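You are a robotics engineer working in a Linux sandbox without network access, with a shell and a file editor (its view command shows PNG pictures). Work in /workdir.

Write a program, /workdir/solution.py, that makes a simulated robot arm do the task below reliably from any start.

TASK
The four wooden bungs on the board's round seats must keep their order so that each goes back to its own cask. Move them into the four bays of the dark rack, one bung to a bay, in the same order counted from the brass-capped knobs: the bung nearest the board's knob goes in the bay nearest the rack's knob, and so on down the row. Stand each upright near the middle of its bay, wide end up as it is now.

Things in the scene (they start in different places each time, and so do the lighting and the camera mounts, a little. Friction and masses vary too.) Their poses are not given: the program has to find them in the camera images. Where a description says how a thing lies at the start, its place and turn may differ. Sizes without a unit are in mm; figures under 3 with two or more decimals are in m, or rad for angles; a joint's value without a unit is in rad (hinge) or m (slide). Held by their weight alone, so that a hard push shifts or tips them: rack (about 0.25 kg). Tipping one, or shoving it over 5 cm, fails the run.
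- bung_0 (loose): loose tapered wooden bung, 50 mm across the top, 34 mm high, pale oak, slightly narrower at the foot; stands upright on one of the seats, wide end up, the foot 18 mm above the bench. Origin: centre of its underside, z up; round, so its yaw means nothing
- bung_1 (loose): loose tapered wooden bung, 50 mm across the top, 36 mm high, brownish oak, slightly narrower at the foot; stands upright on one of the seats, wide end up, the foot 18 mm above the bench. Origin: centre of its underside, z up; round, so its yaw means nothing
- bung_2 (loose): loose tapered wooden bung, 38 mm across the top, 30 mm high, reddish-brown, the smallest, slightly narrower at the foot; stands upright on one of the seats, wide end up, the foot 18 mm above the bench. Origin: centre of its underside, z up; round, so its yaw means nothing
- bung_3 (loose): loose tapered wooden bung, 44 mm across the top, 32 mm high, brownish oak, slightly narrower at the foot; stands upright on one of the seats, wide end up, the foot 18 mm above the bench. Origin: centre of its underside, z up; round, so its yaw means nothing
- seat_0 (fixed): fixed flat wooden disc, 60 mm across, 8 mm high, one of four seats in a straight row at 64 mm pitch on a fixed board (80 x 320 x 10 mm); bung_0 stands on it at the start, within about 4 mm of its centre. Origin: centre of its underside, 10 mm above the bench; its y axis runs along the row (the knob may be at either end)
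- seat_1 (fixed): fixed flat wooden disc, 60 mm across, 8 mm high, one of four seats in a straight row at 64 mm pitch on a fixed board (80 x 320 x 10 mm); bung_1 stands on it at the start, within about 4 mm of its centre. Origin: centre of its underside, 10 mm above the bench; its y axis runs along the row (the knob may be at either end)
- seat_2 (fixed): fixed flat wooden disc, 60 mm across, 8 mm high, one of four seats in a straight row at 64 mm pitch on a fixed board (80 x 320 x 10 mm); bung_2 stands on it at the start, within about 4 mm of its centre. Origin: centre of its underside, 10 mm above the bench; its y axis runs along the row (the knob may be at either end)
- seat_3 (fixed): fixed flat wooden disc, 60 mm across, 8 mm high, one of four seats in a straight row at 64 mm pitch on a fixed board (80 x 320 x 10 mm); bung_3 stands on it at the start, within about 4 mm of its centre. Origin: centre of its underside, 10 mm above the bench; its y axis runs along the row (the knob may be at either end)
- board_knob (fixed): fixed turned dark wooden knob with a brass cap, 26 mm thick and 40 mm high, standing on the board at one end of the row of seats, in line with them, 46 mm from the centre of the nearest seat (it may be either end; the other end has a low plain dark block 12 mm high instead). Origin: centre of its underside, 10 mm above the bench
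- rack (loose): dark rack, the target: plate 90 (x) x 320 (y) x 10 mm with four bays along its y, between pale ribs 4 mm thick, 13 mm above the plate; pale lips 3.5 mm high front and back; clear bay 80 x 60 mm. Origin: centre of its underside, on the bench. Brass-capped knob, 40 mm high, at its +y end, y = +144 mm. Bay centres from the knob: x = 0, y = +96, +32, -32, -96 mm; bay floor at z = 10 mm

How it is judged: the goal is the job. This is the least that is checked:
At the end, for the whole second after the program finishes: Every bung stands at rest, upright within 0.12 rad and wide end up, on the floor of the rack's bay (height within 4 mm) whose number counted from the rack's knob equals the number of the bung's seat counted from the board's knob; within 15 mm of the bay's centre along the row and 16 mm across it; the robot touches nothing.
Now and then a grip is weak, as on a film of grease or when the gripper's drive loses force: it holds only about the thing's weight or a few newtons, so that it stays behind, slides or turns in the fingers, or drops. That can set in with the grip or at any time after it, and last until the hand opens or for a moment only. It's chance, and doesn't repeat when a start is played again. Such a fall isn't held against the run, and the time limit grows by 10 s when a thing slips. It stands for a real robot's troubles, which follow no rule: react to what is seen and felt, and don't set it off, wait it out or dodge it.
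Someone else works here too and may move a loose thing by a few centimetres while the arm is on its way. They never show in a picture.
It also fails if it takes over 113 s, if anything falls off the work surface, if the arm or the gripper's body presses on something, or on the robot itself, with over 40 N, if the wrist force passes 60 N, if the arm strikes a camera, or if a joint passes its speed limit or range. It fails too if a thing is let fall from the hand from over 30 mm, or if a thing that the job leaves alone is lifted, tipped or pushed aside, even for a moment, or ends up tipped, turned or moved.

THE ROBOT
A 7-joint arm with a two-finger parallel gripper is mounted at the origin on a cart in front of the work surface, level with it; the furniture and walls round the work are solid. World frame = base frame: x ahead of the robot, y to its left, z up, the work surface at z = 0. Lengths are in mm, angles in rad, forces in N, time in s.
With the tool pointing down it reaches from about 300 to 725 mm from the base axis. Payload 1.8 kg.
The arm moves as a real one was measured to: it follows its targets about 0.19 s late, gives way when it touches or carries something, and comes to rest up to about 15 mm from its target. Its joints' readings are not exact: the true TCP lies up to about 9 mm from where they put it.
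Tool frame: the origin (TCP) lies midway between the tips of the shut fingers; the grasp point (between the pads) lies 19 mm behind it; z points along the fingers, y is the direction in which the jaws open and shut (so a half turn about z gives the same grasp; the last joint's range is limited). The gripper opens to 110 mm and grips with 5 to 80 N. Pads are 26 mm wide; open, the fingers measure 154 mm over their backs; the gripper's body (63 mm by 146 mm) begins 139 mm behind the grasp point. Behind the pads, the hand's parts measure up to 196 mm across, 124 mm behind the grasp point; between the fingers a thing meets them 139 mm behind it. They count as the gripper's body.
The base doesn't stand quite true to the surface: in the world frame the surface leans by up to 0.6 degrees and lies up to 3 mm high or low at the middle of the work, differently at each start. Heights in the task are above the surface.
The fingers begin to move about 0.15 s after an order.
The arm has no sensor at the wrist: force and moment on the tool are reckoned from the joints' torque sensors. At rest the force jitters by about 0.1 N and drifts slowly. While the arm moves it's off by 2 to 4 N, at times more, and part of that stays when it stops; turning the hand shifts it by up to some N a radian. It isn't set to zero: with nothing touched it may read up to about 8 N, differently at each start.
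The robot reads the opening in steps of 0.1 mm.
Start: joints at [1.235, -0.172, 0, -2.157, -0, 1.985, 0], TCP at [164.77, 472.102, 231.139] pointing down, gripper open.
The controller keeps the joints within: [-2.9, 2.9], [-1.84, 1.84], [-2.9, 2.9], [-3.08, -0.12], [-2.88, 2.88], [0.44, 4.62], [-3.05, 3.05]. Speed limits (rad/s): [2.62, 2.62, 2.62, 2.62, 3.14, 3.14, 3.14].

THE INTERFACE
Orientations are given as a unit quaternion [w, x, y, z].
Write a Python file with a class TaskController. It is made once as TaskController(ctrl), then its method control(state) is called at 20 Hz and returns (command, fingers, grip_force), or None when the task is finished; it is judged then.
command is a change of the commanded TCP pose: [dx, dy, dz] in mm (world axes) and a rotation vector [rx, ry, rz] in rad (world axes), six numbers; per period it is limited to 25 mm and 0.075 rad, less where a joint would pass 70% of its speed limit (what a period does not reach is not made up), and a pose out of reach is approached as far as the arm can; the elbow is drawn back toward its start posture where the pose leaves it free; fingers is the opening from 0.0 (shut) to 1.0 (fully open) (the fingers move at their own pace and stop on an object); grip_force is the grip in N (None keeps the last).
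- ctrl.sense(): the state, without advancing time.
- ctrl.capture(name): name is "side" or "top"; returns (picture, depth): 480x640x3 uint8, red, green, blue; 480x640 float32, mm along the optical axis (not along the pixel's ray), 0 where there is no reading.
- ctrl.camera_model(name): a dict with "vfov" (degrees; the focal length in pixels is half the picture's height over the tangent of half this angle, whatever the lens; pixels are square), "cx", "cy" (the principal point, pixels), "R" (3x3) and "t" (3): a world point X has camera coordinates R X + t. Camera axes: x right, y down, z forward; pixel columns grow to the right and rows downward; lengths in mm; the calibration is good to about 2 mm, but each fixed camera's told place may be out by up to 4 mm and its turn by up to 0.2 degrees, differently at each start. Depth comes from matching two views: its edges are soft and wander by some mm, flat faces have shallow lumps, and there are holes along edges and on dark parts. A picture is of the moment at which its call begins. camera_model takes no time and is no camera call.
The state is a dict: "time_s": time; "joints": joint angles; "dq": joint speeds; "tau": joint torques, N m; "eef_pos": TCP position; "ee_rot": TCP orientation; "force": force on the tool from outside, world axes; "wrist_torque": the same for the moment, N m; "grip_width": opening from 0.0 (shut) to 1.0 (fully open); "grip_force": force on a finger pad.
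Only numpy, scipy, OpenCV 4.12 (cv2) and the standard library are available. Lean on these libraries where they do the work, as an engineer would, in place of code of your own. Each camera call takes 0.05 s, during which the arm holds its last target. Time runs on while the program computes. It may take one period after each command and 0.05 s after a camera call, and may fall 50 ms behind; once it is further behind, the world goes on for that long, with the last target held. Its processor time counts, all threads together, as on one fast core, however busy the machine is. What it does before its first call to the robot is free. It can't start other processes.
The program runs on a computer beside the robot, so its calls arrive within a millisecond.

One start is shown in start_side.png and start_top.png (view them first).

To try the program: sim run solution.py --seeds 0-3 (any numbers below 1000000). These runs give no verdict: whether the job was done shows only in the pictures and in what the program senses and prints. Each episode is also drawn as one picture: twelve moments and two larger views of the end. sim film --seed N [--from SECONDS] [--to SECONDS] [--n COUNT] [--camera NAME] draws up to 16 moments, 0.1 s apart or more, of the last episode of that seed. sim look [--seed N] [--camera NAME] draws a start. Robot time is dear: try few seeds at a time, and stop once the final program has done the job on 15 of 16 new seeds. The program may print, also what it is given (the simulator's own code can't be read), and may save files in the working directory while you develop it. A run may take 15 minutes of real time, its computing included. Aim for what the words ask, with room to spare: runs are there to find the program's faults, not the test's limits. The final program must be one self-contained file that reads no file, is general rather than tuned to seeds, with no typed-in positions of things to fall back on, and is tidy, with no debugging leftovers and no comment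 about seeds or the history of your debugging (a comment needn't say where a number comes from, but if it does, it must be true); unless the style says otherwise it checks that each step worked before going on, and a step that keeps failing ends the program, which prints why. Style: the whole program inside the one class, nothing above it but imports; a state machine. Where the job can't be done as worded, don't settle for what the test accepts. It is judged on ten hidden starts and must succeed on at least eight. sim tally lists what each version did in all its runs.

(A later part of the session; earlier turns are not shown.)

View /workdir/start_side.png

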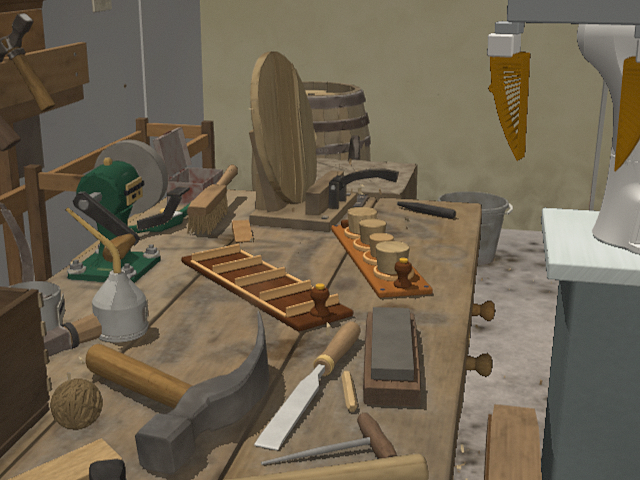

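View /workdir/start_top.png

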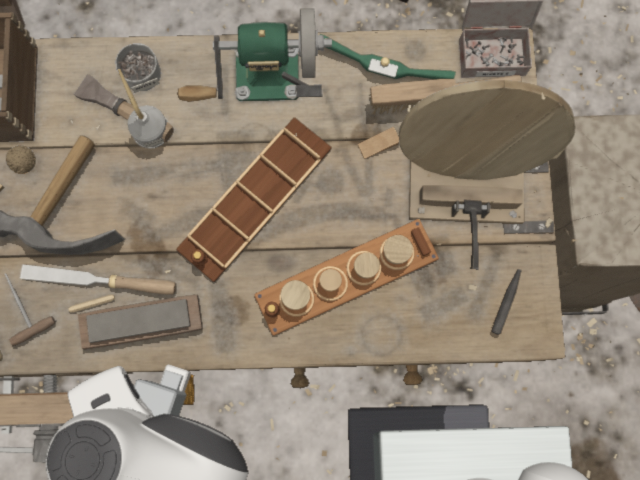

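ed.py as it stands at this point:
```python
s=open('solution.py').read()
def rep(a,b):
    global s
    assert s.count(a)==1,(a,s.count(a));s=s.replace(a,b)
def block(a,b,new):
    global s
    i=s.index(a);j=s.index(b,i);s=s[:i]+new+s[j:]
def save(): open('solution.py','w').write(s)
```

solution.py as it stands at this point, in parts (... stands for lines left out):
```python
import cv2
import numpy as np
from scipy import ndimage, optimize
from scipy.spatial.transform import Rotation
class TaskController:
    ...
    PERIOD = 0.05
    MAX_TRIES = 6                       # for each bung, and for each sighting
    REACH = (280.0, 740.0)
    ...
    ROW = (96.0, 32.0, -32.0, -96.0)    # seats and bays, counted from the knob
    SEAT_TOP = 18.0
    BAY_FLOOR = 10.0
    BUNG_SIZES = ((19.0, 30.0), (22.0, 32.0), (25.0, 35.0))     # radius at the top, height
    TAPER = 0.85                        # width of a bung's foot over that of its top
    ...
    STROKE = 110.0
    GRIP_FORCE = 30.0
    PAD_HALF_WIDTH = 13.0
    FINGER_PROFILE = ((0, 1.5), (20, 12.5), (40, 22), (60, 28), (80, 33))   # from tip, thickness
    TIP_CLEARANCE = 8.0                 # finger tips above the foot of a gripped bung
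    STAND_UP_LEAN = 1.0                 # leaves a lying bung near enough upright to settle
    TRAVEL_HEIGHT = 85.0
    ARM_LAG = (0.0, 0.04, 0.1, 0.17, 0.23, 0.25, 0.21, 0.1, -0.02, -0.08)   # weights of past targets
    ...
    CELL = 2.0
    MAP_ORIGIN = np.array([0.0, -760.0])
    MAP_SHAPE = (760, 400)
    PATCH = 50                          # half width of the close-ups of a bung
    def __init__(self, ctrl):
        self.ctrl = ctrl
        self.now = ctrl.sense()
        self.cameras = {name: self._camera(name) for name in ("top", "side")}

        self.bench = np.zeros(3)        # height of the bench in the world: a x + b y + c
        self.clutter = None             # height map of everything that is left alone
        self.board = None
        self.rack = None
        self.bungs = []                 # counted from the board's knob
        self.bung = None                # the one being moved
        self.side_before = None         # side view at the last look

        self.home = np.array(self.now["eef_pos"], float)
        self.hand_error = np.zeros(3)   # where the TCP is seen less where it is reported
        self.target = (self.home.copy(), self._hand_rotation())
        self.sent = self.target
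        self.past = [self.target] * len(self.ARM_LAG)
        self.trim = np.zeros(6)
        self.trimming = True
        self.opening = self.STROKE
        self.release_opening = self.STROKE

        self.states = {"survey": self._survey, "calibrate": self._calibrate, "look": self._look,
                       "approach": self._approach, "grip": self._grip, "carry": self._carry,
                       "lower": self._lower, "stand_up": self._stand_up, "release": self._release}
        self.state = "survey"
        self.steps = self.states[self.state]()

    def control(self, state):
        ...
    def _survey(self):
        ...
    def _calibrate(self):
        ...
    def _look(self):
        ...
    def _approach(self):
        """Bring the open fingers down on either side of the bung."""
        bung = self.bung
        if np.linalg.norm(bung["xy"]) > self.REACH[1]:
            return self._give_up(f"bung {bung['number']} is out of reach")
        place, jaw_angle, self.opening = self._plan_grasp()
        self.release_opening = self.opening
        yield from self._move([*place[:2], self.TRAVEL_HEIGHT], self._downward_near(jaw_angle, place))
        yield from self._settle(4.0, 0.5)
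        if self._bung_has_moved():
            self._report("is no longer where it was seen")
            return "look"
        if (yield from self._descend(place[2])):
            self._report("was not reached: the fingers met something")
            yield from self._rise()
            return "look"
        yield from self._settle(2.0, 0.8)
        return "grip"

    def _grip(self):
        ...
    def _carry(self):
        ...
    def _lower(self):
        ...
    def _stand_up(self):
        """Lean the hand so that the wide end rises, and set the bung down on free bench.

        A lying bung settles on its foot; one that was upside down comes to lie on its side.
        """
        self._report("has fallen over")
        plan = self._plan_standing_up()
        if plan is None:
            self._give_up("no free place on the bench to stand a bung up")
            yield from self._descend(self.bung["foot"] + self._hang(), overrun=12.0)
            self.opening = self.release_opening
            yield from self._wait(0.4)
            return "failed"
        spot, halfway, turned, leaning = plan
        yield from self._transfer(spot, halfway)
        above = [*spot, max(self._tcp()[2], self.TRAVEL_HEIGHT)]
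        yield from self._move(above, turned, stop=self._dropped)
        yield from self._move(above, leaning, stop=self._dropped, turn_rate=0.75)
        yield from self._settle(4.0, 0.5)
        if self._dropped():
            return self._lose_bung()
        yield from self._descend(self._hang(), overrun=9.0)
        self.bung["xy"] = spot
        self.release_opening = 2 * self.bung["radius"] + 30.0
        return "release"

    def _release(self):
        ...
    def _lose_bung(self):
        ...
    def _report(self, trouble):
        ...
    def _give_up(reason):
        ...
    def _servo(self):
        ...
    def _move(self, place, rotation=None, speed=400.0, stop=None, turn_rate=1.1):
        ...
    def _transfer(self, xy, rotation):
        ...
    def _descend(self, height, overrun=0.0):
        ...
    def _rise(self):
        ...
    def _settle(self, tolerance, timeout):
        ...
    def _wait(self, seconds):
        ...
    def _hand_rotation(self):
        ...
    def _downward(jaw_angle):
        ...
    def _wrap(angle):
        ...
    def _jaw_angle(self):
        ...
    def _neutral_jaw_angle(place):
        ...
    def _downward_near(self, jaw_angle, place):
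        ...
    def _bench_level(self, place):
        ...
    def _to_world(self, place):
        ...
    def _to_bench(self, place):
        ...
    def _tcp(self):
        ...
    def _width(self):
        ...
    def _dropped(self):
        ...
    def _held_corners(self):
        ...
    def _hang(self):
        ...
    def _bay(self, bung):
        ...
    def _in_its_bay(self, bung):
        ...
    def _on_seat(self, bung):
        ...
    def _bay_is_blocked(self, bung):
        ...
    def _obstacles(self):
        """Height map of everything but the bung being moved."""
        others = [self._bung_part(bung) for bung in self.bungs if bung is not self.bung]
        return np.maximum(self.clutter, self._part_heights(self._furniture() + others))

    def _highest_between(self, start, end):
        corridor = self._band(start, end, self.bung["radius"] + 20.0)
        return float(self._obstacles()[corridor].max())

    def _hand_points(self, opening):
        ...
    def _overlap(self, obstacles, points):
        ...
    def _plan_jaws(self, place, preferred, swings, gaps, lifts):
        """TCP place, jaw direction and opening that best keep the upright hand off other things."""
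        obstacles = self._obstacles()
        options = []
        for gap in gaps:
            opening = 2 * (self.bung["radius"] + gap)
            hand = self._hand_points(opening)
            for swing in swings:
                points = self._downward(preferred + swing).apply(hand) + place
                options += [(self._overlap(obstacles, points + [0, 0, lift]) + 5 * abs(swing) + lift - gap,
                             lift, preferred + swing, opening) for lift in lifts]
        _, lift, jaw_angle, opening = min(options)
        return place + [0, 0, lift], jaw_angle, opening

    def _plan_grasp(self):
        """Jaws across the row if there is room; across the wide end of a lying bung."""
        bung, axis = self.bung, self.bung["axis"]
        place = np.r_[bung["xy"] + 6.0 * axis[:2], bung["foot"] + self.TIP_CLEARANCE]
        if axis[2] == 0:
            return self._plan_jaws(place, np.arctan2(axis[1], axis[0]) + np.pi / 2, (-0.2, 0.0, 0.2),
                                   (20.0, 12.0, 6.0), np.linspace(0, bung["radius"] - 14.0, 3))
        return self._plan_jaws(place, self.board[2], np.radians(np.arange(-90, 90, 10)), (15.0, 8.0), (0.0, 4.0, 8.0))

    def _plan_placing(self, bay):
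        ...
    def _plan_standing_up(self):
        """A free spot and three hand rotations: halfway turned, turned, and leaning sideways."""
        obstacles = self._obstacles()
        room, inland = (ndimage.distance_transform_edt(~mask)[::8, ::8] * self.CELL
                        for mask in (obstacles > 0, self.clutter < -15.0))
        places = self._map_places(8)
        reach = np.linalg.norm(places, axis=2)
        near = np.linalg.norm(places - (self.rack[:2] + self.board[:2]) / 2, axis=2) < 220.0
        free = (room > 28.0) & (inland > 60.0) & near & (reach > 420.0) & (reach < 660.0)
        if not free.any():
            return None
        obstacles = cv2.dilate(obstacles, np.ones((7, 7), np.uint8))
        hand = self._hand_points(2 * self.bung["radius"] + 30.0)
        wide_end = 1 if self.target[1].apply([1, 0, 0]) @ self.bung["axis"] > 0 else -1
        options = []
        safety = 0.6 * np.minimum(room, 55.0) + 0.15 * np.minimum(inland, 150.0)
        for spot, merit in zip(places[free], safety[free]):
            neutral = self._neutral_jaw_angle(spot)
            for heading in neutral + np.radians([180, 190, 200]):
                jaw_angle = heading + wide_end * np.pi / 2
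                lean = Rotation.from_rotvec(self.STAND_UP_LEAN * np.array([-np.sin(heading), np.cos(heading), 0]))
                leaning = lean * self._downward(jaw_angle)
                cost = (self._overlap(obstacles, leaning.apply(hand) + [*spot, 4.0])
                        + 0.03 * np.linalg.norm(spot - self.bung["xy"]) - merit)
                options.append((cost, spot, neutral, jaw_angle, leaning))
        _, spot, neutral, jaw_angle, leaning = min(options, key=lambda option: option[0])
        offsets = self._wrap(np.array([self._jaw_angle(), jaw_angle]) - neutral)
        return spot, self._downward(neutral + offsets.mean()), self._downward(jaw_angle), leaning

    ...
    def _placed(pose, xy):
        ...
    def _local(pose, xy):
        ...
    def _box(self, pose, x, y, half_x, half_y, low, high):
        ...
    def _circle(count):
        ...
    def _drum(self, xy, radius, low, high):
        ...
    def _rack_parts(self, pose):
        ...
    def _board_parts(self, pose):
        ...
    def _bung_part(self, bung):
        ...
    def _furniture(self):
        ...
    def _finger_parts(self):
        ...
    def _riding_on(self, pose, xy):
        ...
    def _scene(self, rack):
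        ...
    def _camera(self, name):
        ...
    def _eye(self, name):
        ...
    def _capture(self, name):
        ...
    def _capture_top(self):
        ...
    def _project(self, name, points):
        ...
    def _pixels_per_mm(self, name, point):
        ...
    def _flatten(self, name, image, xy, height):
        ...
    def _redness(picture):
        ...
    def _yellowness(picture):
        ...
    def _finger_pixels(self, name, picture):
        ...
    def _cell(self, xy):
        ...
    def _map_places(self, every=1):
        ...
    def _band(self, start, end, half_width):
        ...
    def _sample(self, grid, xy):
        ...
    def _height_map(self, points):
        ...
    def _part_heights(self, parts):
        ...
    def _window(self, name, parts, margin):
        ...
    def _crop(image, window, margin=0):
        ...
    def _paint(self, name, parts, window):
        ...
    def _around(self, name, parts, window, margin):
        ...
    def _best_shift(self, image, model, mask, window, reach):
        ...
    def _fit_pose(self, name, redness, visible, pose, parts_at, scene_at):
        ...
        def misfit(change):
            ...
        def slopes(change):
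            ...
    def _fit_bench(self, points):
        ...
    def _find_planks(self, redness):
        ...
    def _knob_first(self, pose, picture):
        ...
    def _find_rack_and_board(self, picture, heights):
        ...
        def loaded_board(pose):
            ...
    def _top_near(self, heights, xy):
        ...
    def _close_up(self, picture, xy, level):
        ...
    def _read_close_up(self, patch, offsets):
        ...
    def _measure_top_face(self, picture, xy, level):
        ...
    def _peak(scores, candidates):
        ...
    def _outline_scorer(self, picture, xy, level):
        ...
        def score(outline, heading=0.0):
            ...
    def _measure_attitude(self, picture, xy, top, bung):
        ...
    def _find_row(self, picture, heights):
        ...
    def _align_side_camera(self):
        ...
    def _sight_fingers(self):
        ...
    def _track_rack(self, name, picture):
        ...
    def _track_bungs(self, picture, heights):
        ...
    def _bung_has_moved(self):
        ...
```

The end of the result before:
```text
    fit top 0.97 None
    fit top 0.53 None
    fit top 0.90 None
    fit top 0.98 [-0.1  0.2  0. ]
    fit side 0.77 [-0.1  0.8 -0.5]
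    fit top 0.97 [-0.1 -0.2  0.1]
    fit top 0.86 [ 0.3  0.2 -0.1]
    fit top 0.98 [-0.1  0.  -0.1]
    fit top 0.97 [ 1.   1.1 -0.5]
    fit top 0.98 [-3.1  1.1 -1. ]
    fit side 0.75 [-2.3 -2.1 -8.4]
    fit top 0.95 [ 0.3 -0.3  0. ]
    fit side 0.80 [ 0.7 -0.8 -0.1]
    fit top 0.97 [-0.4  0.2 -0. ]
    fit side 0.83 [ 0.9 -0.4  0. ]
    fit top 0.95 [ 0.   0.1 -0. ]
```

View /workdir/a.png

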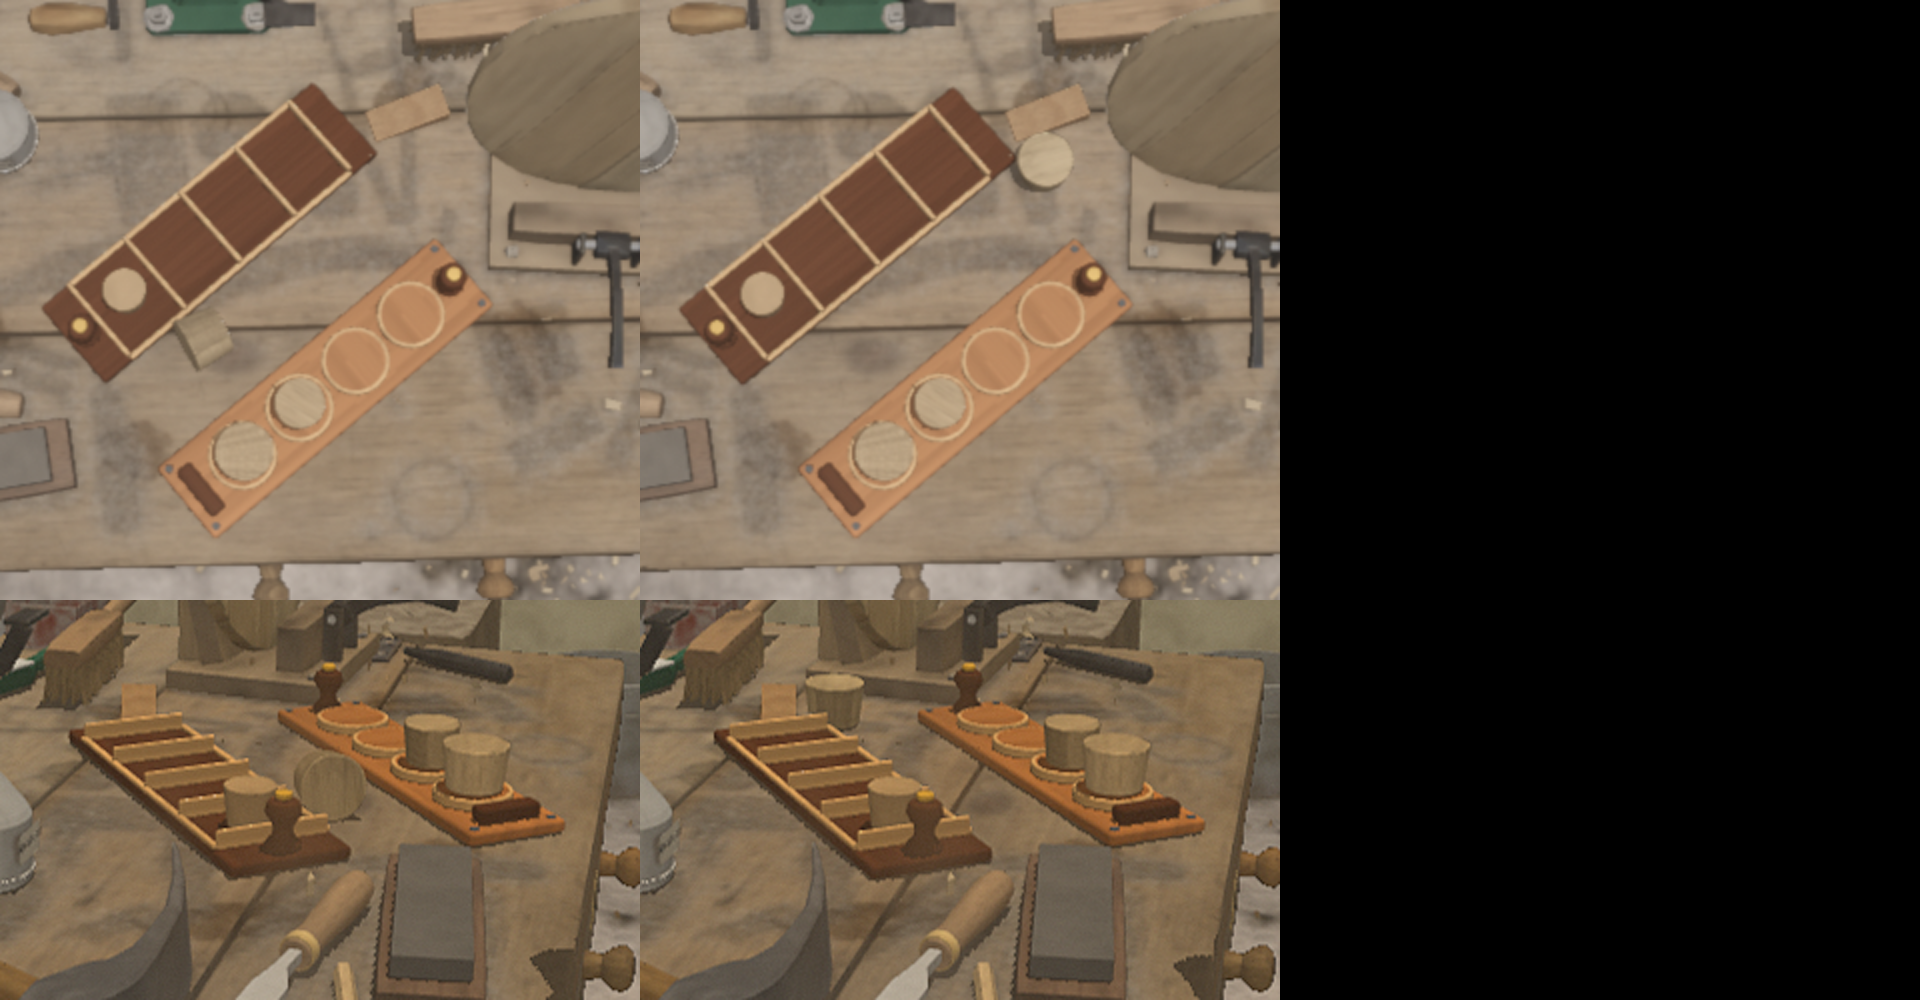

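```bash
cd /workdir; python3 - <<'E'
from ed import *
rep('''        """Height map of everything but the bung being moved."""
        others = [self._bung_part(bung) for bung in self.bungs if bung is not self.bung]
        return np.maximum(self.clutter, self._part_heights(self._furniture() + others))
''','''        """Height map of everything but the bung being moved, grown by a margin."""
        others = [self._bung_part(bung) for bung in self.bungs if bung is not self.bung]
        heights = np.maximum(self.clutter, self._part_heights(self._furniture() + others))
        return cv2.dilate(heights, cv2.getStructuringElement(cv2.MORPH_ELLIPSE, (5, 5)))
''')
rep('self.bung["radius"] + 20.0)','self.bung["radius"] + 16.0)')
rep("        obstacles = cv2.dilate(obstacles, np.ones((7, 7), np.uint8))\n","")
rep('''            hand = self._hand_points(opening)
''','''            hand = np.vstack([self._hand_points(width) for width in (opening, opening - gap, opening - 2 * gap)])
''')
rep("options += [(self._overlap(obstacles, points + [0, 0, lift]) + 5 * abs(swing) + lift - gap,","options += [(3 * self._overlap(obstacles, points + [0, 0, lift]) + 5 * abs(swing) + lift - gap,")
rep('''(-0.2, 0.0, 0.2),
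                                   (20.0, 12.0, 6.0), np.linspace(0, bung["radius"] - 14.0, 3))''','''(-0.3, -0.15, 0.0, 0.15, 0.3),
                                   (20.0, 12.0, 6.0), np.linspace(0, bung["radius"] - 12.0, 4))''')
rep('''        if (yield from self._descend(place[2])):
            self._report("was not reached: the fingers met something")
            yield from self._rise()
            return "look"
        yield from self._settle(2.0, 0.8)
''','''        touched = yield from self._descend(place[2])
        if touched and self._tcp()[2] > place[2] + 5.0:
            self._report("was not reached: the fingers met something")
            yield from self._rise()
            return "look"
        yield from self._settle(2.0, 0.8)
''')
rep('''                jaw_angle = heading + wide_end * np.pi / 2
                lean = Rotation.from_rotvec(self.STAND_UP_LEAN * np.array([-np.sin(heading), np.cos(heading), 0]))
                leaning = lean * self._downward(jaw_angle)
                cost = (self._overlap(obstacles, leaning.apply(hand) + [*spot, 4.0])
''','''                x, y = np.cos(heading), np.sin(heading)
                jaw_angle = heading + wide_end * np.pi / 2
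                leaning = Rotation.from_rotvec(self.STAND_UP_LEAN * np.array([-y, x, 0])) * self._downward(jaw_angle)
                tips = spot - 16.0 * np.array([x, y])       # the bung settles this far behind the tips
                cost = (self._overlap(obstacles, leaning.apply(hand) + [*tips, 4.0])
''')
rep("options.append((cost, spot, neutral","options.append((cost, tips, neutral")
rep("_, spot, neutral, jaw_angle, leaning = min","_, tips, neutral, jaw_angle, leaning = min")
rep("return spot, self._downward(neutral + offsets","return tips, self._downward(neutral + offsets")
rep('"""A free spot and three hand rotations','"""A place for the tips and three hand rotations')
rep("free = (room > 28.0)","free = (room > 25.0)")
rep('''        if plan is None:
            self._give_up("no free place on the bench to stand a bung up")
            yield from self._descend(self.bung["foot"] + self._hang(), overrun=12.0)
            self.opening = self.release_opening
            yield from self._wait(0.4)
            return "failed"
''','''        if plan is None:
            self._report("has no free place on the bench to be stood up")
            return "release"
''')
rep('''        self.home = np.array(self.now["eef_pos"], float)
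''','''        self.home = np.array(self.now["eef_pos"], float)    # where the arm is out of the view
''')
save()
E
cat > off3.py <<'E'
import pickle,numpy as np,cv2,glob,sys,time
from solution import TaskController as T
np.set_printoptions(precision=1,suppress=True,linewidth=170)
o=[]
for f in sorted(glob.glob('logs/*.look')):
    d=pickle.load(open(f,'rb'));c=T.__new__(T);c.__dict__.update(d['me'])
    b=[b for b in c.bungs if b['tries'] and not b['seated']][0];c.bung=b;t=time.time();p,a,w=c._plan_grasp();t=time.time()-t
    P=c._downward(a).apply(c._hand_points(w))+p;H=c._obstacles();print(f,p[2]-b['foot'],w-2*b['radius'],c._overlap(H,P),t)
    im=cv2.resize(cv2.applyColorMap(np.clip(H*4+20,0,255).astype('u1'),cv2.COLORMAP_TURBO),None,fx=4,fy=4,interpolation=0)
    for q in P[P[:,2]<p[2]+14]:cv2.circle(im,tuple((c._cell(q[:2])*4+2).astype(int).tolist()),1,(255,255,255))
    cv2.polylines(im,[cv2.convexHull((c._cell(c._bung_part(b)[0][:,:2])*4+2).astype('i4'))],True,(0,0,0))
    u,v=(c._cell(p[:2])*4).astype(int);o.append(im[v-150:v+150,u-150:u+150])
o+=[o[0]*0]*(-len(o)%5);cv2.imwrite('a.png',np.vstack([np.hstack(o[i:i+5]) for i in range(0,len(o),5)]))
E
python3 off3.py; sed -n '420,$p' solution.py
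```

View /workdir/a.png

```text
logs/15203916_3.look 21.0 40.0 12.000000000000036 0.014491081237792969
logs/15203916_4.look 21.0 40.0 12.000000000000036 0.013043880462646484
logs/15203916_5.look 21.0 24.0 25.42302131652838 0.012333393096923828
logs/15203916_6.look 8.0 30.0 0.0 0.015883445739746094
logs/15433081_3.look 8.0 30.0 0.0 0.017119407653808594
logs/15508362_3.look 8.0 30.0 0.0 0.01590752601623535
logs/15508362_6.look 8.0 30.0 0.0 0.01614093780517578
logs/15544952_3.look 8.0 30.0 0.0 0.01584315299987793
logs/15544952_6.look 16.0 30.0 0.0 0.01653575897216797
logs/15544952_7.look 16.0 30.0 0.0 0.015941381454467773
    # ---------------------------------------------------------------- planning

    def _bay(self, bung):
        return self._placed(self.rack, [0.0, self.ROW[bung["number"]]])

    def _in_its_bay(self, bung):
        across, along = self._local(self.rack, bung["xy"]) - [0.0, self.ROW[bung["number"]]]
        return bung["seated"] and bung["axis"][2] == 1 and abs(across) < 8.0 and abs(along) < 7.5

    def _on_seat(self, bung):
        seat = self._placed(self.board, [0.0, self.ROW[bung["number"]]])
        return np.linalg.norm(bung["xy"] - seat) < 12.0

    def _bay_is_blocked(self, bung):
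        return any(np.linalg.norm(other["xy"] - self._bay(bung)) < other["radius"] + bung["radius"] + 2
                   for other in self.bungs if other is not bung)

    def _obstacles(self):
        """Height map of everything but the bung being moved, grown by a margin."""
        others = [self._bung_part(bung) for bung in self.bungs if bung is not self.bung]
        heights = np.maximum(self.clutter, self._part_heights(self._furniture() + others))
        return cv2.dilate(heights, cv2.getStructuringElement(cv2.MORPH_ELLIPSE, (5, 5)))

    def _highest_between(self, start, end):
        corridor = self._band(start, end, self.bung["radius"] + 16.0)
        return float(self._obstacles()[corridor].max())

    def _hand_points(self, opening):
        """Points just outside the fingers, the gripper's body and the wrist, in the tool frame."""
        rises, thicknesses = np.transpose(self.FINGER_PROFILE)
        fingers = [(x, side * (opening / 2 + y), -rise) for rise in range(0, 81, 4) for side in (-1, 1)
                   for y in (-2, np.interp(rise, rises, thicknesses) + 2) for x in range(-16, 17, 4)]
        body = [(x, y, -rise) for rise, half in ((105, 20), (140, 40), (180, 40))
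                for x in (-half, 0, half) for y in range(-100, 101, 10)]
        wrist = [(x, y, -rise) for x, y in self._circle(24) * 90 for rise in (270, 350, 430)]
        return np.array(fingers + body + wrist)

    def _overlap(self, obstacles, points):
        return np.maximum(self._sample(obstacles, points[:, :2]) + 2.0 - points[:, 2], 0.0).sum()

    def _plan_jaws(self, place, preferred, swings, gaps, lifts):
        """TCP place, jaw direction and opening that best keep the upright hand off other things."""
        obstacles = self._obstacles()
        options = []
        for gap in gaps:
            opening = 2 * (self.bung["radius"] + gap)
            hand = np.vstack([self._hand_points(width) for width in (opening, opening - gap, opening - 2 * gap)])
            for swing in swings:
                points = self._downward(preferred + swing).apply(hand) + place
                options += [(3 * self._overlap(obstacles, points + [0, 0, lift]) + 5 * abs(swing) + lift - gap,
                             lift, preferred + swing, opening) for lift in lifts]
        _, lift, jaw_angle, opening = min(options)
        return place + [0, 0, lift], jaw_angle, opening

    def _plan_grasp(self):
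        """Jaws across the row if there is room; across the wide end of a lying bung."""
        bung, axis = self.bung, self.bung["axis"]
        place = np.r_[bung["xy"] + 6.0 * axis[:2], bung["foot"] + self.TIP_CLEARANCE]
        if axis[2] == 0:
            return self._plan_jaws(place, np.arctan2(axis[1], axis[0]) + np.pi / 2, (-0.3, -0.15, 0.0, 0.15, 0.3),
                                   (20.0, 12.0, 6.0), np.linspace(0, bung["radius"] - 12.0, 4))
        return self._plan_jaws(place, self.board[2], np.radians(np.arange(-90, 90, 10)), (15.0, 8.0), (0.0, 4.0, 8.0))

    def _plan_placing(self, bay):
        place = np.r_[bay, self.BAY_FLOOR + self._hang()]
        return self._plan_jaws(place, self.rack[2], np.radians(np.arange(-30, 31, 10)), (11.0, 7.0), (0.0,))[1:]

    def _plan_standing_up(self):
        """A place for the tips and three hand rotations: halfway turned, turned, and leaning sideways."""
        obstacles = self._obstacles()
        room, inland = (ndimage.distance_transform_edt(~mask)[::8, ::8] * self.CELL
                        for mask in (obstacles > 0, self.clutter < -15.0))
        places = self._map_places(8)
        reach = np.linalg.norm(places, axis=2)
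        near = np.linalg.norm(places - (self.rack[:2] + self.board[:2]) / 2, axis=2) < 220.0
        free = (room > 25.0) & (inland > 60.0) & near & (reach > 420.0) & (reach < 660.0)
        if not free.any():
            return None
        hand = self._hand_points(2 * self.bung["radius"] + 30.0)
        wide_end = 1 if self.target[1].apply([1, 0, 0]) @ self.bung["axis"] > 0 else -1
        options = []
        safety = 0.6 * np.minimum(room, 55.0) + 0.15 * np.minimum(inland, 150.0)
        for spot, merit in zip(places[free], safety[free]):
            neutral = self._neutral_jaw_angle(spot)
            for heading in neutral + np.radians([180, 190, 200]):
                x, y = np.cos(heading), np.sin(heading)
                jaw_angle = heading + wide_end * np.pi / 2
                leaning = Rotation.from_rotvec(self.STAND_UP_LEAN * np.array([-y, x, 0])) * self._downward(jaw_angle)
                tips = spot - 16.0 * np.array([x, y])       # the bung settles this far behind the tips
                cost = (self._overlap(obstacles, leaning.apply(hand) + [*tips, 4.0])
                        + 0.03 * np.linalg.norm(spot - self.bung["xy"]) - merit)
                options.append((cost, tips, neutral, jaw_angle, leaning))
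        _, tips, neutral, jaw_angle, leaning = min(options, key=lambda option: option[0])
        offsets = self._wrap(np.array([self._jaw_angle(), jaw_angle]) - neutral)
        return tips, self._downward(neutral + offsets.mean()), self._downward(jaw_angle), leaning

    # ------------------------------------------------------------------- models
    # A part is a convex solid: (corner points, redness from 0 for the bench to 1).

    @staticmethod
    def _placed(pose, xy):
        c, s = np.cos(pose[2]), np.sin(pose[2])
        return np.asarray(xy) @ [[c, s], [-s, c]] + pose[:2]

    @staticmethod
    def _local(pose, xy):
        c, s = np.cos(pose[2]), np.sin(pose[2])
        return (np.asarray(xy) - pose[:2]) @ [[c, -s], [s, c]]

    def _box(self, pose, x, y, half_x, half_y, low, high):
        xy = self._placed(pose, np.array([[1, 1], [1, -1], [-1, -1], [-1, 1]]) * [half_x, half_y] + [x, y])
        return np.c_[np.tile(xy, (2, 1)), np.repeat([low, high], 4)]

    @staticmethod
    def _circle(count):
        angles = np.linspace(0, 2 * np.pi, count, endpoint=False)
        return np.c_[np.cos(angles), np.sin(angles)]

    def _drum(self, xy, radius, low, high):
        return np.c_[np.tile(self._circle(16) * radius + xy, (2, 1)), np.repeat([low, high], 16)]

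    def _rack_parts(self, pose):
        return ([(self._box(pose, 0, 0, 45, 160, 0, 10), 1.0)]
                + [(self._box(pose, x, 0, 2.5, 130, 10, 13.5), 0.2) for x in (-42.5, 42.5)]
                + [(self._box(pose, 0, y, 42, 2, 10, 23), 0.2) for y in range(-128, 129, 64)]
                + [(self._drum(self._placed(pose, [0, 144]), 12, 10, 46), 1.0)])

    def _board_parts(self, pose):
        return ([(self._box(pose, 0, 0, 40, 160, 0, 10), 0.75)]
                + [(self._drum(self._placed(pose, [0, y]), 30, 10, self.SEAT_TOP), 0.4) for y in self.ROW]
                + [(self._box(pose, 0, -142, 24, 7, 10, 22), 1.0),
                   (self._drum(self._placed(pose, [0, 142]), 12, 10, 46), 1.0)])

    def _bung_part(self, bung):
        ring, half = self._circle(16) * bung["radius"], bung["height"] / 2
        corners = np.c_[np.vstack([ring * self.TAPER, ring]), np.repeat([-half, half], 16)]
        x, y, z = bung["axis"]
        corners = Rotation.from_euler("yz", [np.arccos(z), np.arctan2(y, x)]).apply(corners)
        return corners + [*bung["xy"], bung["foot"] - corners[:, 2].min()], 0.05

    def _furniture(self):
        return self._board_parts(self.board) + self._rack_parts(self.rack)

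    def _finger_parts(self):
        tcp, rotation = self._tcp(), self._hand_rotation()
        shape = np.array([(x, self._width() / 2 + y, -rise) for rise, thickness in self.FINGER_PROFILE
                          for x in (-self.PAD_HALF_WIDTH, self.PAD_HALF_WIDTH) for y in (0, thickness)])
        return [(tcp + rotation.apply(shape * [1, side, 1]), 1.0) for side in (-1, 1)]

    def _riding_on(self, pose, xy):
        """Where a point goes when the rack moves to this pose; only its load goes along."""
        local = self._local(self.rack, xy)
        return self._placed(pose, local) if np.all(np.abs(local) < [40, 130]) else xy

    def _scene(self, rack):
        """All parts, with the rack at this pose."""
        parts = self._board_parts(self.board) + self._rack_parts(rack)
        for bung in self.bungs:
            if bung is self.bung and self.state == "carry":
                parts.append((self._held_corners(), 0.05))
            else:
                parts.append(self._bung_part({**bung, "xy": self._riding_on(rack, bung["xy"])}))
        return parts

    # --------------------------------------------------------- cameras and maps

    def _camera(self, name):
        model = self.ctrl.camera_model(name)
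        return {"R": np.array(model["R"]), "t": np.array(model["t"]),
                "centre": np.array([model["cx"], model["cy"]]),
                "focal": 240 / np.tan(np.radians(model["vfov"]) / 2)}

    def _eye(self, name):
        return -self.cameras[name]["t"] @ self.cameras[name]["R"]

    def _capture(self, name):
        picture, depth = self.ctrl.capture(name)
        self.now = self.ctrl.sense()
        return picture.astype(np.float32), depth

    def _capture_top(self):
        """Mean of three top views: the picture, and the world points that have a depth."""
        pictures, depths = zip(*(self._capture("top") for _ in range(3)))
        counts = np.count_nonzero(depths, axis=0)
        v, u = np.nonzero(counts)
        depth = np.sum(depths, axis=0)[v, u] / counts[v, u]
        camera = self.cameras["top"]
        rays = np.c_[(np.c_[u, v] - camera["centre"]) / camera["focal"], np.ones(len(u))]
        return np.mean(pictures, axis=0), (rays * depth[:, None] - camera["t"]) @ camera["R"]

    def _project(self, name, points):
        camera = self.cameras[name]
        world = np.array(points, float)
        world[..., 2] += world[..., :2] @ self.bench[:2] + self.bench[2]
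        seen = world @ camera["R"].T + camera["t"]
        return seen[..., :2] / seen[..., 2:] * camera["focal"] + camera["centre"]

    def _pixels_per_mm(self, name, point):
        return (self._project(name, point + np.eye(3)) - self._project(name, point)).T

    def _flatten(self, name, image, xy, height):
        """The image at the places xy (rows x columns x 2) of a level plane."""
        pixels = self._project(name, np.dstack([xy, np.full(xy.shape[:2], height)]))
        return cv2.remap(image, pixels.astype(np.float32), None, cv2.INTER_LINEAR,
                         borderMode=cv2.BORDER_REPLICATE)

    @staticmethod
    def _redness(picture):
        """High on the rack and the board, low on pale wood, the same in light and shadow."""
        return np.log((picture[..., 0] + 4) / (picture[..., 1] + 4))

    @staticmethod
    def _yellowness(picture):
        """High on the fingers and on brass, low on all the wood."""
        red, green, blue = np.moveaxis(picture + 4, -1, 0)
        return np.log(green ** 2 / (red * blue))

    def _finger_pixels(self, name, picture):
        yellow = self._yellowness(picture) > self.cameras[name]["finger_level"]
        return cv2.medianBlur(yellow.astype(np.uint8), 3)

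    def _cell(self, xy):
        return (np.asarray(xy) - self.MAP_ORIGIN) / self.CELL

    def _map_places(self, every=1):
        rows, columns = np.mgrid[:self.MAP_SHAPE[0]:every, :self.MAP_SHAPE[1]:every]
        return np.dstack([columns, rows]) * self.CELL + self.MAP_ORIGIN

    def _band(self, start, end, half_width):
        """Mask of the map's cells near a line."""
        ends = [tuple(int(v) for v in np.rint(self._cell(xy))) for xy in (start, end)]
        return cv2.line(np.zeros(self.MAP_SHAPE, np.uint8), *ends, 1, int(2 * half_width / self.CELL)) > 0

    def _sample(self, grid, xy):
        return ndimage.map_coordinates(grid, self._cell(xy).reshape(-1, 2).T[::-1], order=1)

    def _height_map(self, points):
        """Heights above the bench; negative where nothing is seen at or above it."""
        heights = points[:, 2] - points[:, :2] @ self.bench[:2] - self.bench[2]
        columns, rows = np.rint(self._cell(points[:, :2])).astype(int).T
        keep = (heights > -20) & (rows >= 0) & (rows < self.MAP_SHAPE[0])
        keep &= (columns >= 0) & (columns < self.MAP_SHAPE[1])
        cells = np.ravel_multi_index((rows[keep], columns[keep]), self.MAP_SHAPE)
        total, count = (
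            cv2.GaussianBlur(np.bincount(cells, weights, np.prod(self.MAP_SHAPE))
                             .reshape(self.MAP_SHAPE).astype(np.float32), (0, 0), 1.2)
            for weights in (heights[keep], None))
        return np.where(count > 1e-3, total / np.maximum(count, 1e-3), -20.0)

    def _part_heights(self, parts):
        heights = np.zeros(self.MAP_SHAPE, np.float32)
        for corners, _ in sorted(parts, key=lambda part: part[0][:, 2].max()):
            outline = cv2.convexHull(np.rint(self._cell(corners[:, :2])).astype(np.int32))
            cv2.fillConvexPoly(heights, outline, float(corners[:, 2].max()))
        return heights

    # ---------------------------------------------- matching models to pictures

    def _window(self, name, parts, margin):
        """Left, top, width and height of the pixels around some parts."""
        pixels = self._project(name, np.vstack([corners for corners, _ in parts]))
        low = np.floor(pixels.min(axis=0)).astype(int) - margin
        return (*low, *(np.ceil(pixels.max(axis=0)).astype(int) + margin - low))

    @staticmethod
    def _crop(image, window, margin=0):
        left, top, width, height = (int(v) for v in window)
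        centre = (left + (width - 1) / 2, top + (height - 1) / 2)
        return cv2.getRectSubPix(image.astype(np.float32), (width + 2 * margin, height + 2 * margin), centre)

    def _paint(self, name, parts, window):
        """How the parts look to a camera: those on the bench first, then from far to near."""
< truncated lines 283-309 >
...painting matches the image; gives (correlation, pose)."""
        window = self._window(name, parts_at(pose), 8)
        mask = (self._around(name, parts_at(pose), window, 5) > 0) & (self._crop(visible, window) > 0.5)
        seen = cv2.GaussianBlur(self._crop(redness, window), (0, 0), 0.6)[mask]
        seen = (seen - seen.mean()) / seen.std()
        unit = np.array([1.0, 1.0, 0.01])

        def misfit(change):
            painted = self._paint(name, scene_at(pose + change * unit), window)[mask]
            return (painted - painted.mean()) / painted.std() - seen

        def slopes(change):
            return np.transpose([(misfit(change + d) - misfit(change - d)) / 2 for d in np.eye(3)])

        fit = optimize.least_squares(misfit, np.zeros(3), slopes, loss="soft_l1", f_scale=0.5,
                                     x_scale=4.0, ftol=3e-3, max_nfev=7)
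        return 1 - np.mean(fit.fun ** 2) / 2, pose + fit.x * unit

    # --------------------------------------------------------------- perception

    def _fit_bench(self, points):
        points = points[::20]
        distance = np.linalg.norm(points[:, :2], axis=1)
        points = points[(distance > self.REACH[0]) & (distance < self.REACH[1]) & (np.abs(points[:, 2]) < 20)]
        terms = np.c_[points[:, :2], np.ones(len(points))]
        self.bench = optimize.least_squares(lambda plane: terms @ plane - points[:, 2], np.zeros(3),
                                            loss="cauchy", f_scale=2.5, x_scale=[0.01, 0.01, 1]).x

    def _find_planks(self, redness):
        """Rough poses of the two reddest plank-shaped things within reach."""
        places = self._map_places(2)
        flat = self._flatten("top", redness, places, self.BAY_FLOOR)
        distance = np.linalg.norm(places, axis=2)
        in_reach = (distance > self.REACH[0]) & (distance < self.REACH[1])
        offsets = np.dstack(np.meshgrid(*[np.arange(-46, 47) * 2 * self.CELL] * 2))
        turns = np.radians(np.arange(0, 180, 4))
        scores = []
        for turn in turns:
            local = np.abs(self._local([0, 0, turn], offsets))
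            inside = np.all(local < [41, 160], axis=2)
            border = np.all(local < [55, 174], axis=2) & ~inside
            kernel = (inside / inside.sum() - border / border.sum()).astype(np.float32)
            scores.append(cv2.filter2D(flat, -1, kernel) * in_reach)
        scores = np.array(scores)
        poses = []
        for _ in range(2):
            turn, row, column = np.unravel_index(scores.argmax(), scores.shape)
            poses.append(np.r_[places[row, column], turns[turn]])
            scores[:, np.all(np.abs(self._local(poses[-1], places)) < [70, 250], axis=2)] = 0
        return poses

    def _knob_first(self, pose, picture):
        """The pose turned so that +y is the end with the brass cap; None if that is unclear."""
        brightness = []
        for end in (143.0, -143.0):
            places = self._placed(pose, np.dstack(np.meshgrid(np.arange(-10.0, 11), end + np.arange(-10.0, 11))))
            brass = self._yellowness(self._flatten("top", picture, places, 48.0))
            brightness.append(cv2.blur(brass, (7, 7)).max())
        if abs(brightness[0] - brightness[1]) < 0.1:
            return None
        return pose + [0, 0, np.pi * (brightness[1] > brightness[0])]

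    def _find_rack_and_board(self, picture, heights):
        redness = self._redness(picture)
        everywhere = np.ones_like(redness)
        planks = self._find_planks(redness)
        fits = [self._fit_pose("top", redness, everywhere, pose, self._rack_parts, self._rack_parts)
                for pose in planks]
        which = int(fits[1][0] > fits[0][0])

        def loaded_board(pose):
            return self._board_parts(pose)[:-2] + [
                (self._drum(self._placed(pose, [0, y]), 21, self.SEAT_TOP, 50), 0.05) for y in self.ROW]

        match, board = self._fit_pose("top", redness, everywhere, planks[1 - which], loaded_board, loaded_board)
        self.rack = self._knob_first(fits[which][1], picture)
        self.board = self._knob_first(board, picture)
        if self.rack is None or self.board is None or min(match, fits[which][0]) < 0.6:
            return False
        covered = cv2.dilate(self._part_heights(self._furniture()), np.ones((13, 13), np.uint8)) > 0
        self.clutter = np.where(covered | (np.abs(heights) < 8.0), 0.0, heights).astype(np.float32)
        arm = self._band([0, 0], self.home[:2], 150.0) & (heights > 80.0)
        self.clutter[arm] = -20.0
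        return True

    def _top_near(self, heights, xy):
        ring = self._circle(16)
        return float(np.median(self._sample(heights, xy + np.vstack([ring * 4, ring * 8]))))

    def _close_up(self, picture, xy, level):
        """Logarithm of the top picture on a level plane, 1 mm to the pixel, xy in the middle."""
        span = np.arange(-self.PATCH, self.PATCH + 1.0)
        patch = self._flatten("top", picture, xy + np.dstack(np.meshgrid(span, span)), level)
        return cv2.GaussianBlur(np.log(patch + 4), (0, 0), 0.8)

    def _read_close_up(self, patch, offsets):
        return cv2.remap(patch, (offsets + self.PATCH).astype(np.float32), None, cv2.INTER_LINEAR)

    def _measure_top_face(self, picture, xy, level):
        """Score, centre and radius of the pale round face near xy."""
        paleness = self._close_up(picture, xy, level) @ np.float32([-1.5, 2.0, 0.0])
        ring = self._circle(48)
        circles = np.mgrid[-10:11, -10:11, 14:28].reshape(3, -1).T
        inner, outer = (self._read_close_up(paleness, circles[:, None, :2] + (circles[:, None, 2:] + step) * ring)
                        for step in (-1.5, 1.5))
        scores = np.tanh((inner - outer) / 0.1).mean(axis=1)
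        x, y, radius = self._peak(scores, circles)
        return scores.max(), xy + [x, y], radius + 0.6      # the bright face ends just inside the rim

    @staticmethod
    def _peak(scores, candidates):
        weights = np.maximum(scores - 0.9 * scores.max(), 1e-9)
        return weights @ candidates / weights.sum()

    def _outline_scorer(self, picture, xy, level):
        """A function giving the best (score, shift) of an outline (x, y, z, normal) placed near xy."""
        patch = self._close_up(picture, xy, level)
        tones = np.dstack([patch[..., 1], 2 * (patch[..., 0] - patch[..., 1])])
        slope_x, slope_y = (cv2.Sobel(tones, -1, *order, scale=1 / 8) for order in ((1, 0), (0, 1)))
        steepest = cv2.dilate(np.hypot(slope_x, slope_y).sum(axis=2), np.ones((9, 9), np.uint8))
        edges = np.dstack([slope_x, slope_y]) / (steepest[..., None] + 0.01)
        eye = self._eye("top")
        parallax = (xy - eye[:2]) / (eye[2] - level)
        shifts = np.mgrid[-10:11, -10:11].reshape(2, -1).T

        def score(outline, heading=0.0):
            points = self._placed([0, 0, heading], outline[:, :2]) + outline[:, 2:3] * parallax
            normals = self._placed([0, 0, heading], outline[:, 3:]).astype(np.float32)
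            found = self._read_close_up(edges, shifts[:, None] + points)
            across = np.abs(found[..., :2] * normals[:, :1] + found[..., 2:] * normals[:, 1:])
            scores = np.mean((across[..., 0] + across[..., 1]) ** 2, axis=1)
            return scores.max(), self._peak(scores, shifts)

        return score

    def _measure_attitude(self, picture, xy, top, bung):
        """Score, centre and axis (foot to top) of the best match: upright, upside down or lying."""
        wide, half = bung["radius"], bung["height"] / 2
        narrow = wide * self.TAPER
        score = self._outline_scorer(picture, xy, top)
        ring = self._circle(40)
        found = [(*score(np.c_[ring * (radius - 0.5), np.zeros(len(ring)), ring]), np.array([0.0, 0.0, up]))
                 for radius, up in ((wide, 1), (narrow, -1))]
        face_match, centre, radius = self._measure_top_face(picture, xy, top)
        if face_match > 0.6 and abs(radius - wide) < 1.2:
            found[0] = (found[0][0] + 0.15, centre - xy, found[0][2])
        flanks = [(half * (2 * s - 1), side * (narrow + s * (wide - narrow)), -wide, 0, side)
                  for side in (-1, 1) for s in np.linspace(0.1, 0.9, 10)]
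        rims = [(end * half - 0.1 * r * np.sin(a), r * np.cos(a), r * np.sin(a) - wide, end, 0)
                for end, r in ((-1, narrow), (1, wide)) for a in np.linspace(0.5, np.pi - 0.5, 10)]
        lying = np.array(flanks + rims)
        found += [(*score(lying, heading), np.array([np.cos(heading), np.sin(heading), 0.0]))
                  for heading in np.radians(np.arange(0, 360, 6))]
        best, shift, axis = max(found, key=lambda item: item[0])
        return best, xy + shift, axis

    def _find_row(self, picture, heights):
        """Measure the bung on each seat, counting from the board's knob."""
        self.bungs = []
        for number, y in enumerate(self.ROW):
            level = self.SEAT_TOP + self.BUNG_SIZES[1][1]
            match, xy, measured = self._measure_top_face(picture, self._placed(self.board, [0, y]), level)
            radius, height = min(self.BUNG_SIZES, key=lambda size: abs(size[0] - measured))
            if match < 0.5 or self._top_near(heights, xy) < self.SEAT_TOP + height / 2:
                return False
            self.bungs.append({"number": number, "radius": radius, "height": height, "xy": xy,
                               "foot": self.SEAT_TOP, "axis": np.array([0.0, 0.0, 1.0]),
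                               "seated": False, "tries": 0})
        return True

    def _align_side_camera(self):
        """Shift the side camera's model until it agrees with the top camera about the scene."""
        parts = self._scene(self.rack)
        window = self._window("side", parts, 6)
        match, shift = self._best_shift(self._redness(self._capture("side")[0]), self._paint("side", parts, window),
                                        self._around("side", parts, window, 4), window, 12)
        if match > 0.6:
            self.cameras["side"]["centre"] += shift
        return match > 0.6

    def _sight_fingers(self):
        """Triangulate the hand's error from where both cameras see the fingers."""
        slopes, shifts = [], []
        for name in self.cameras:
            picture = self._capture(name)[0]
            fingers = self._finger_parts()
            tips = [(corners[:16], shade) for corners, shade in fingers]
            window = self._window(name, tips, 6)
            nearby = self._crop(self._yellowness(picture), window, 8)
            wood, finger = np.percentile(nearby, [35, 95])
            self.cameras[name]["finger_level"] = wood + min((finger - wood) / 2, 0.3)
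            match, shift = self._best_shift(self._finger_pixels(name, picture), self._paint(name, fingers, window),
                                            self._around(name, tips, window, 4), window, 18)
            if match < 0.7:
                return False
            slopes.append(self._pixels_per_mm(name, self._tcp()))
            shifts.append(shift)
        slopes, shifts = np.vstack(slopes), np.concatenate(shifts)
        error = np.linalg.lstsq(slopes, shifts, rcond=None)[0]
        if np.linalg.norm(slopes @ error - shifts) > 3.0:
            return False
        self.hand_error += error
        return True

    def _track_rack(self, name, picture):
        """Find the rack near its last pose; the side view only overrules that if it has moved."""
        visible = 1 - cv2.dilate(self._finger_pixels(name, picture), np.ones((5, 5), np.uint8))
        redness = self._redness(picture)
        redness = np.where(visible, redness, np.median(redness))
        slopes = self._pixels_per_mm(name, np.r_[self.rack[:2], self.BAY_FLOOR])[:, :2]
        guesses = []
        for swing in np.radians(np.arange(-16, 17, 4)):
            pose = self.rack + [0, 0, swing]
            parts = self._rack_parts(pose)
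            window = self._window(name, parts, 6)
            match, shift = self._best_shift(redness, self._paint(name, self._scene(pose), window),
                                            self._around(name, parts, window, 3), window, 40)
            guesses.append((match, pose + np.r_[np.linalg.solve(slopes, shift), 0]))
        guess = max(guesses, key=lambda item: item[0])[1]
        match, pose = self._fit_pose(name, redness, visible, guess, self._rack_parts, self._scene)
        if match < 0.6:
            return False
        ends = [[0, self.ROW[0]], [0, self.ROW[-1]]]
        if name == "top" or np.abs(self._placed(pose, ends) - self._placed(self.rack, ends)).max() > 7.0:
            for bung in self.bungs:
                bung["xy"] = self._riding_on(pose, bung["xy"])
            self.rack = pose
        return True

    def _track_bungs(self, picture, heights):
        """Find the four bungs wherever they are, and tell them apart by their last places."""
        known = self._part_heights(self._furniture())
        fixed = cv2.dilate(np.maximum(self.clutter, known * (known > 30)), np.ones((5, 5), np.uint8))
        lumps = cv2.GaussianBlur(np.clip(heights - np.maximum(fixed, known), 0, 45) * (heights < 95), (0, 0), 4)
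        rows, columns = np.nonzero((lumps == ndimage.maximum_filter(lumps, 15)) & (lumps > 13))
        places = np.c_[columns, rows] * self.CELL + self.MAP_ORIGIN
        places = places[np.linalg.norm(places, axis=1) > self.REACH[0]]
        if len(places) < len(self.bungs):
            return False
        distances = np.array([np.linalg.norm(places - bung["xy"], axis=1) for bung in self.bungs])
        columns = optimize.linear_sum_assignment(np.sqrt(distances))[1]
        for bung, place in zip(self.bungs, places[columns]):
            level = self._top_near(heights, place)
            match, xy, axis = self._measure_attitude(picture, place, level, bung)
            if match < 0.27:
                return False
            tallness = bung["height"] if axis[2] else 1.9 * bung["radius"]
            support = np.median(self._sample(known, xy + self._circle(16) * 10))
            foot = self._top_near(heights, xy) - tallness
            foot = support if foot < support + 6.0 else foot
            eye = self._eye("top")
            xy = eye[:2] + (xy - eye[:2]) * (eye[2] - foot - tallness) / (eye[2] - level)
            bung.update(xy=xy, axis=axis, foot=foot)
        return True

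    def _bung_has_moved(self):
        """Whether the side view around the bung has changed since the last look."""
        picture = self._capture("side")[0]
        part = [self._bung_part(self.bung)]
        window = self._window("side", part, 6)
        fingers = cv2.dilate(self._finger_pixels("side", picture), np.ones((9, 9), np.uint8))
        mask = (self._around("side", part, window, 5) > 0) & (self._crop(fingers, window) < 0.5)
        change = cv2.GaussianBlur(self._crop(self._redness(picture) - self.side_before, window), (0, 0), 1.2)
        return np.count_nonzero(np.abs(change[mask]) > 0.13) > 60
```

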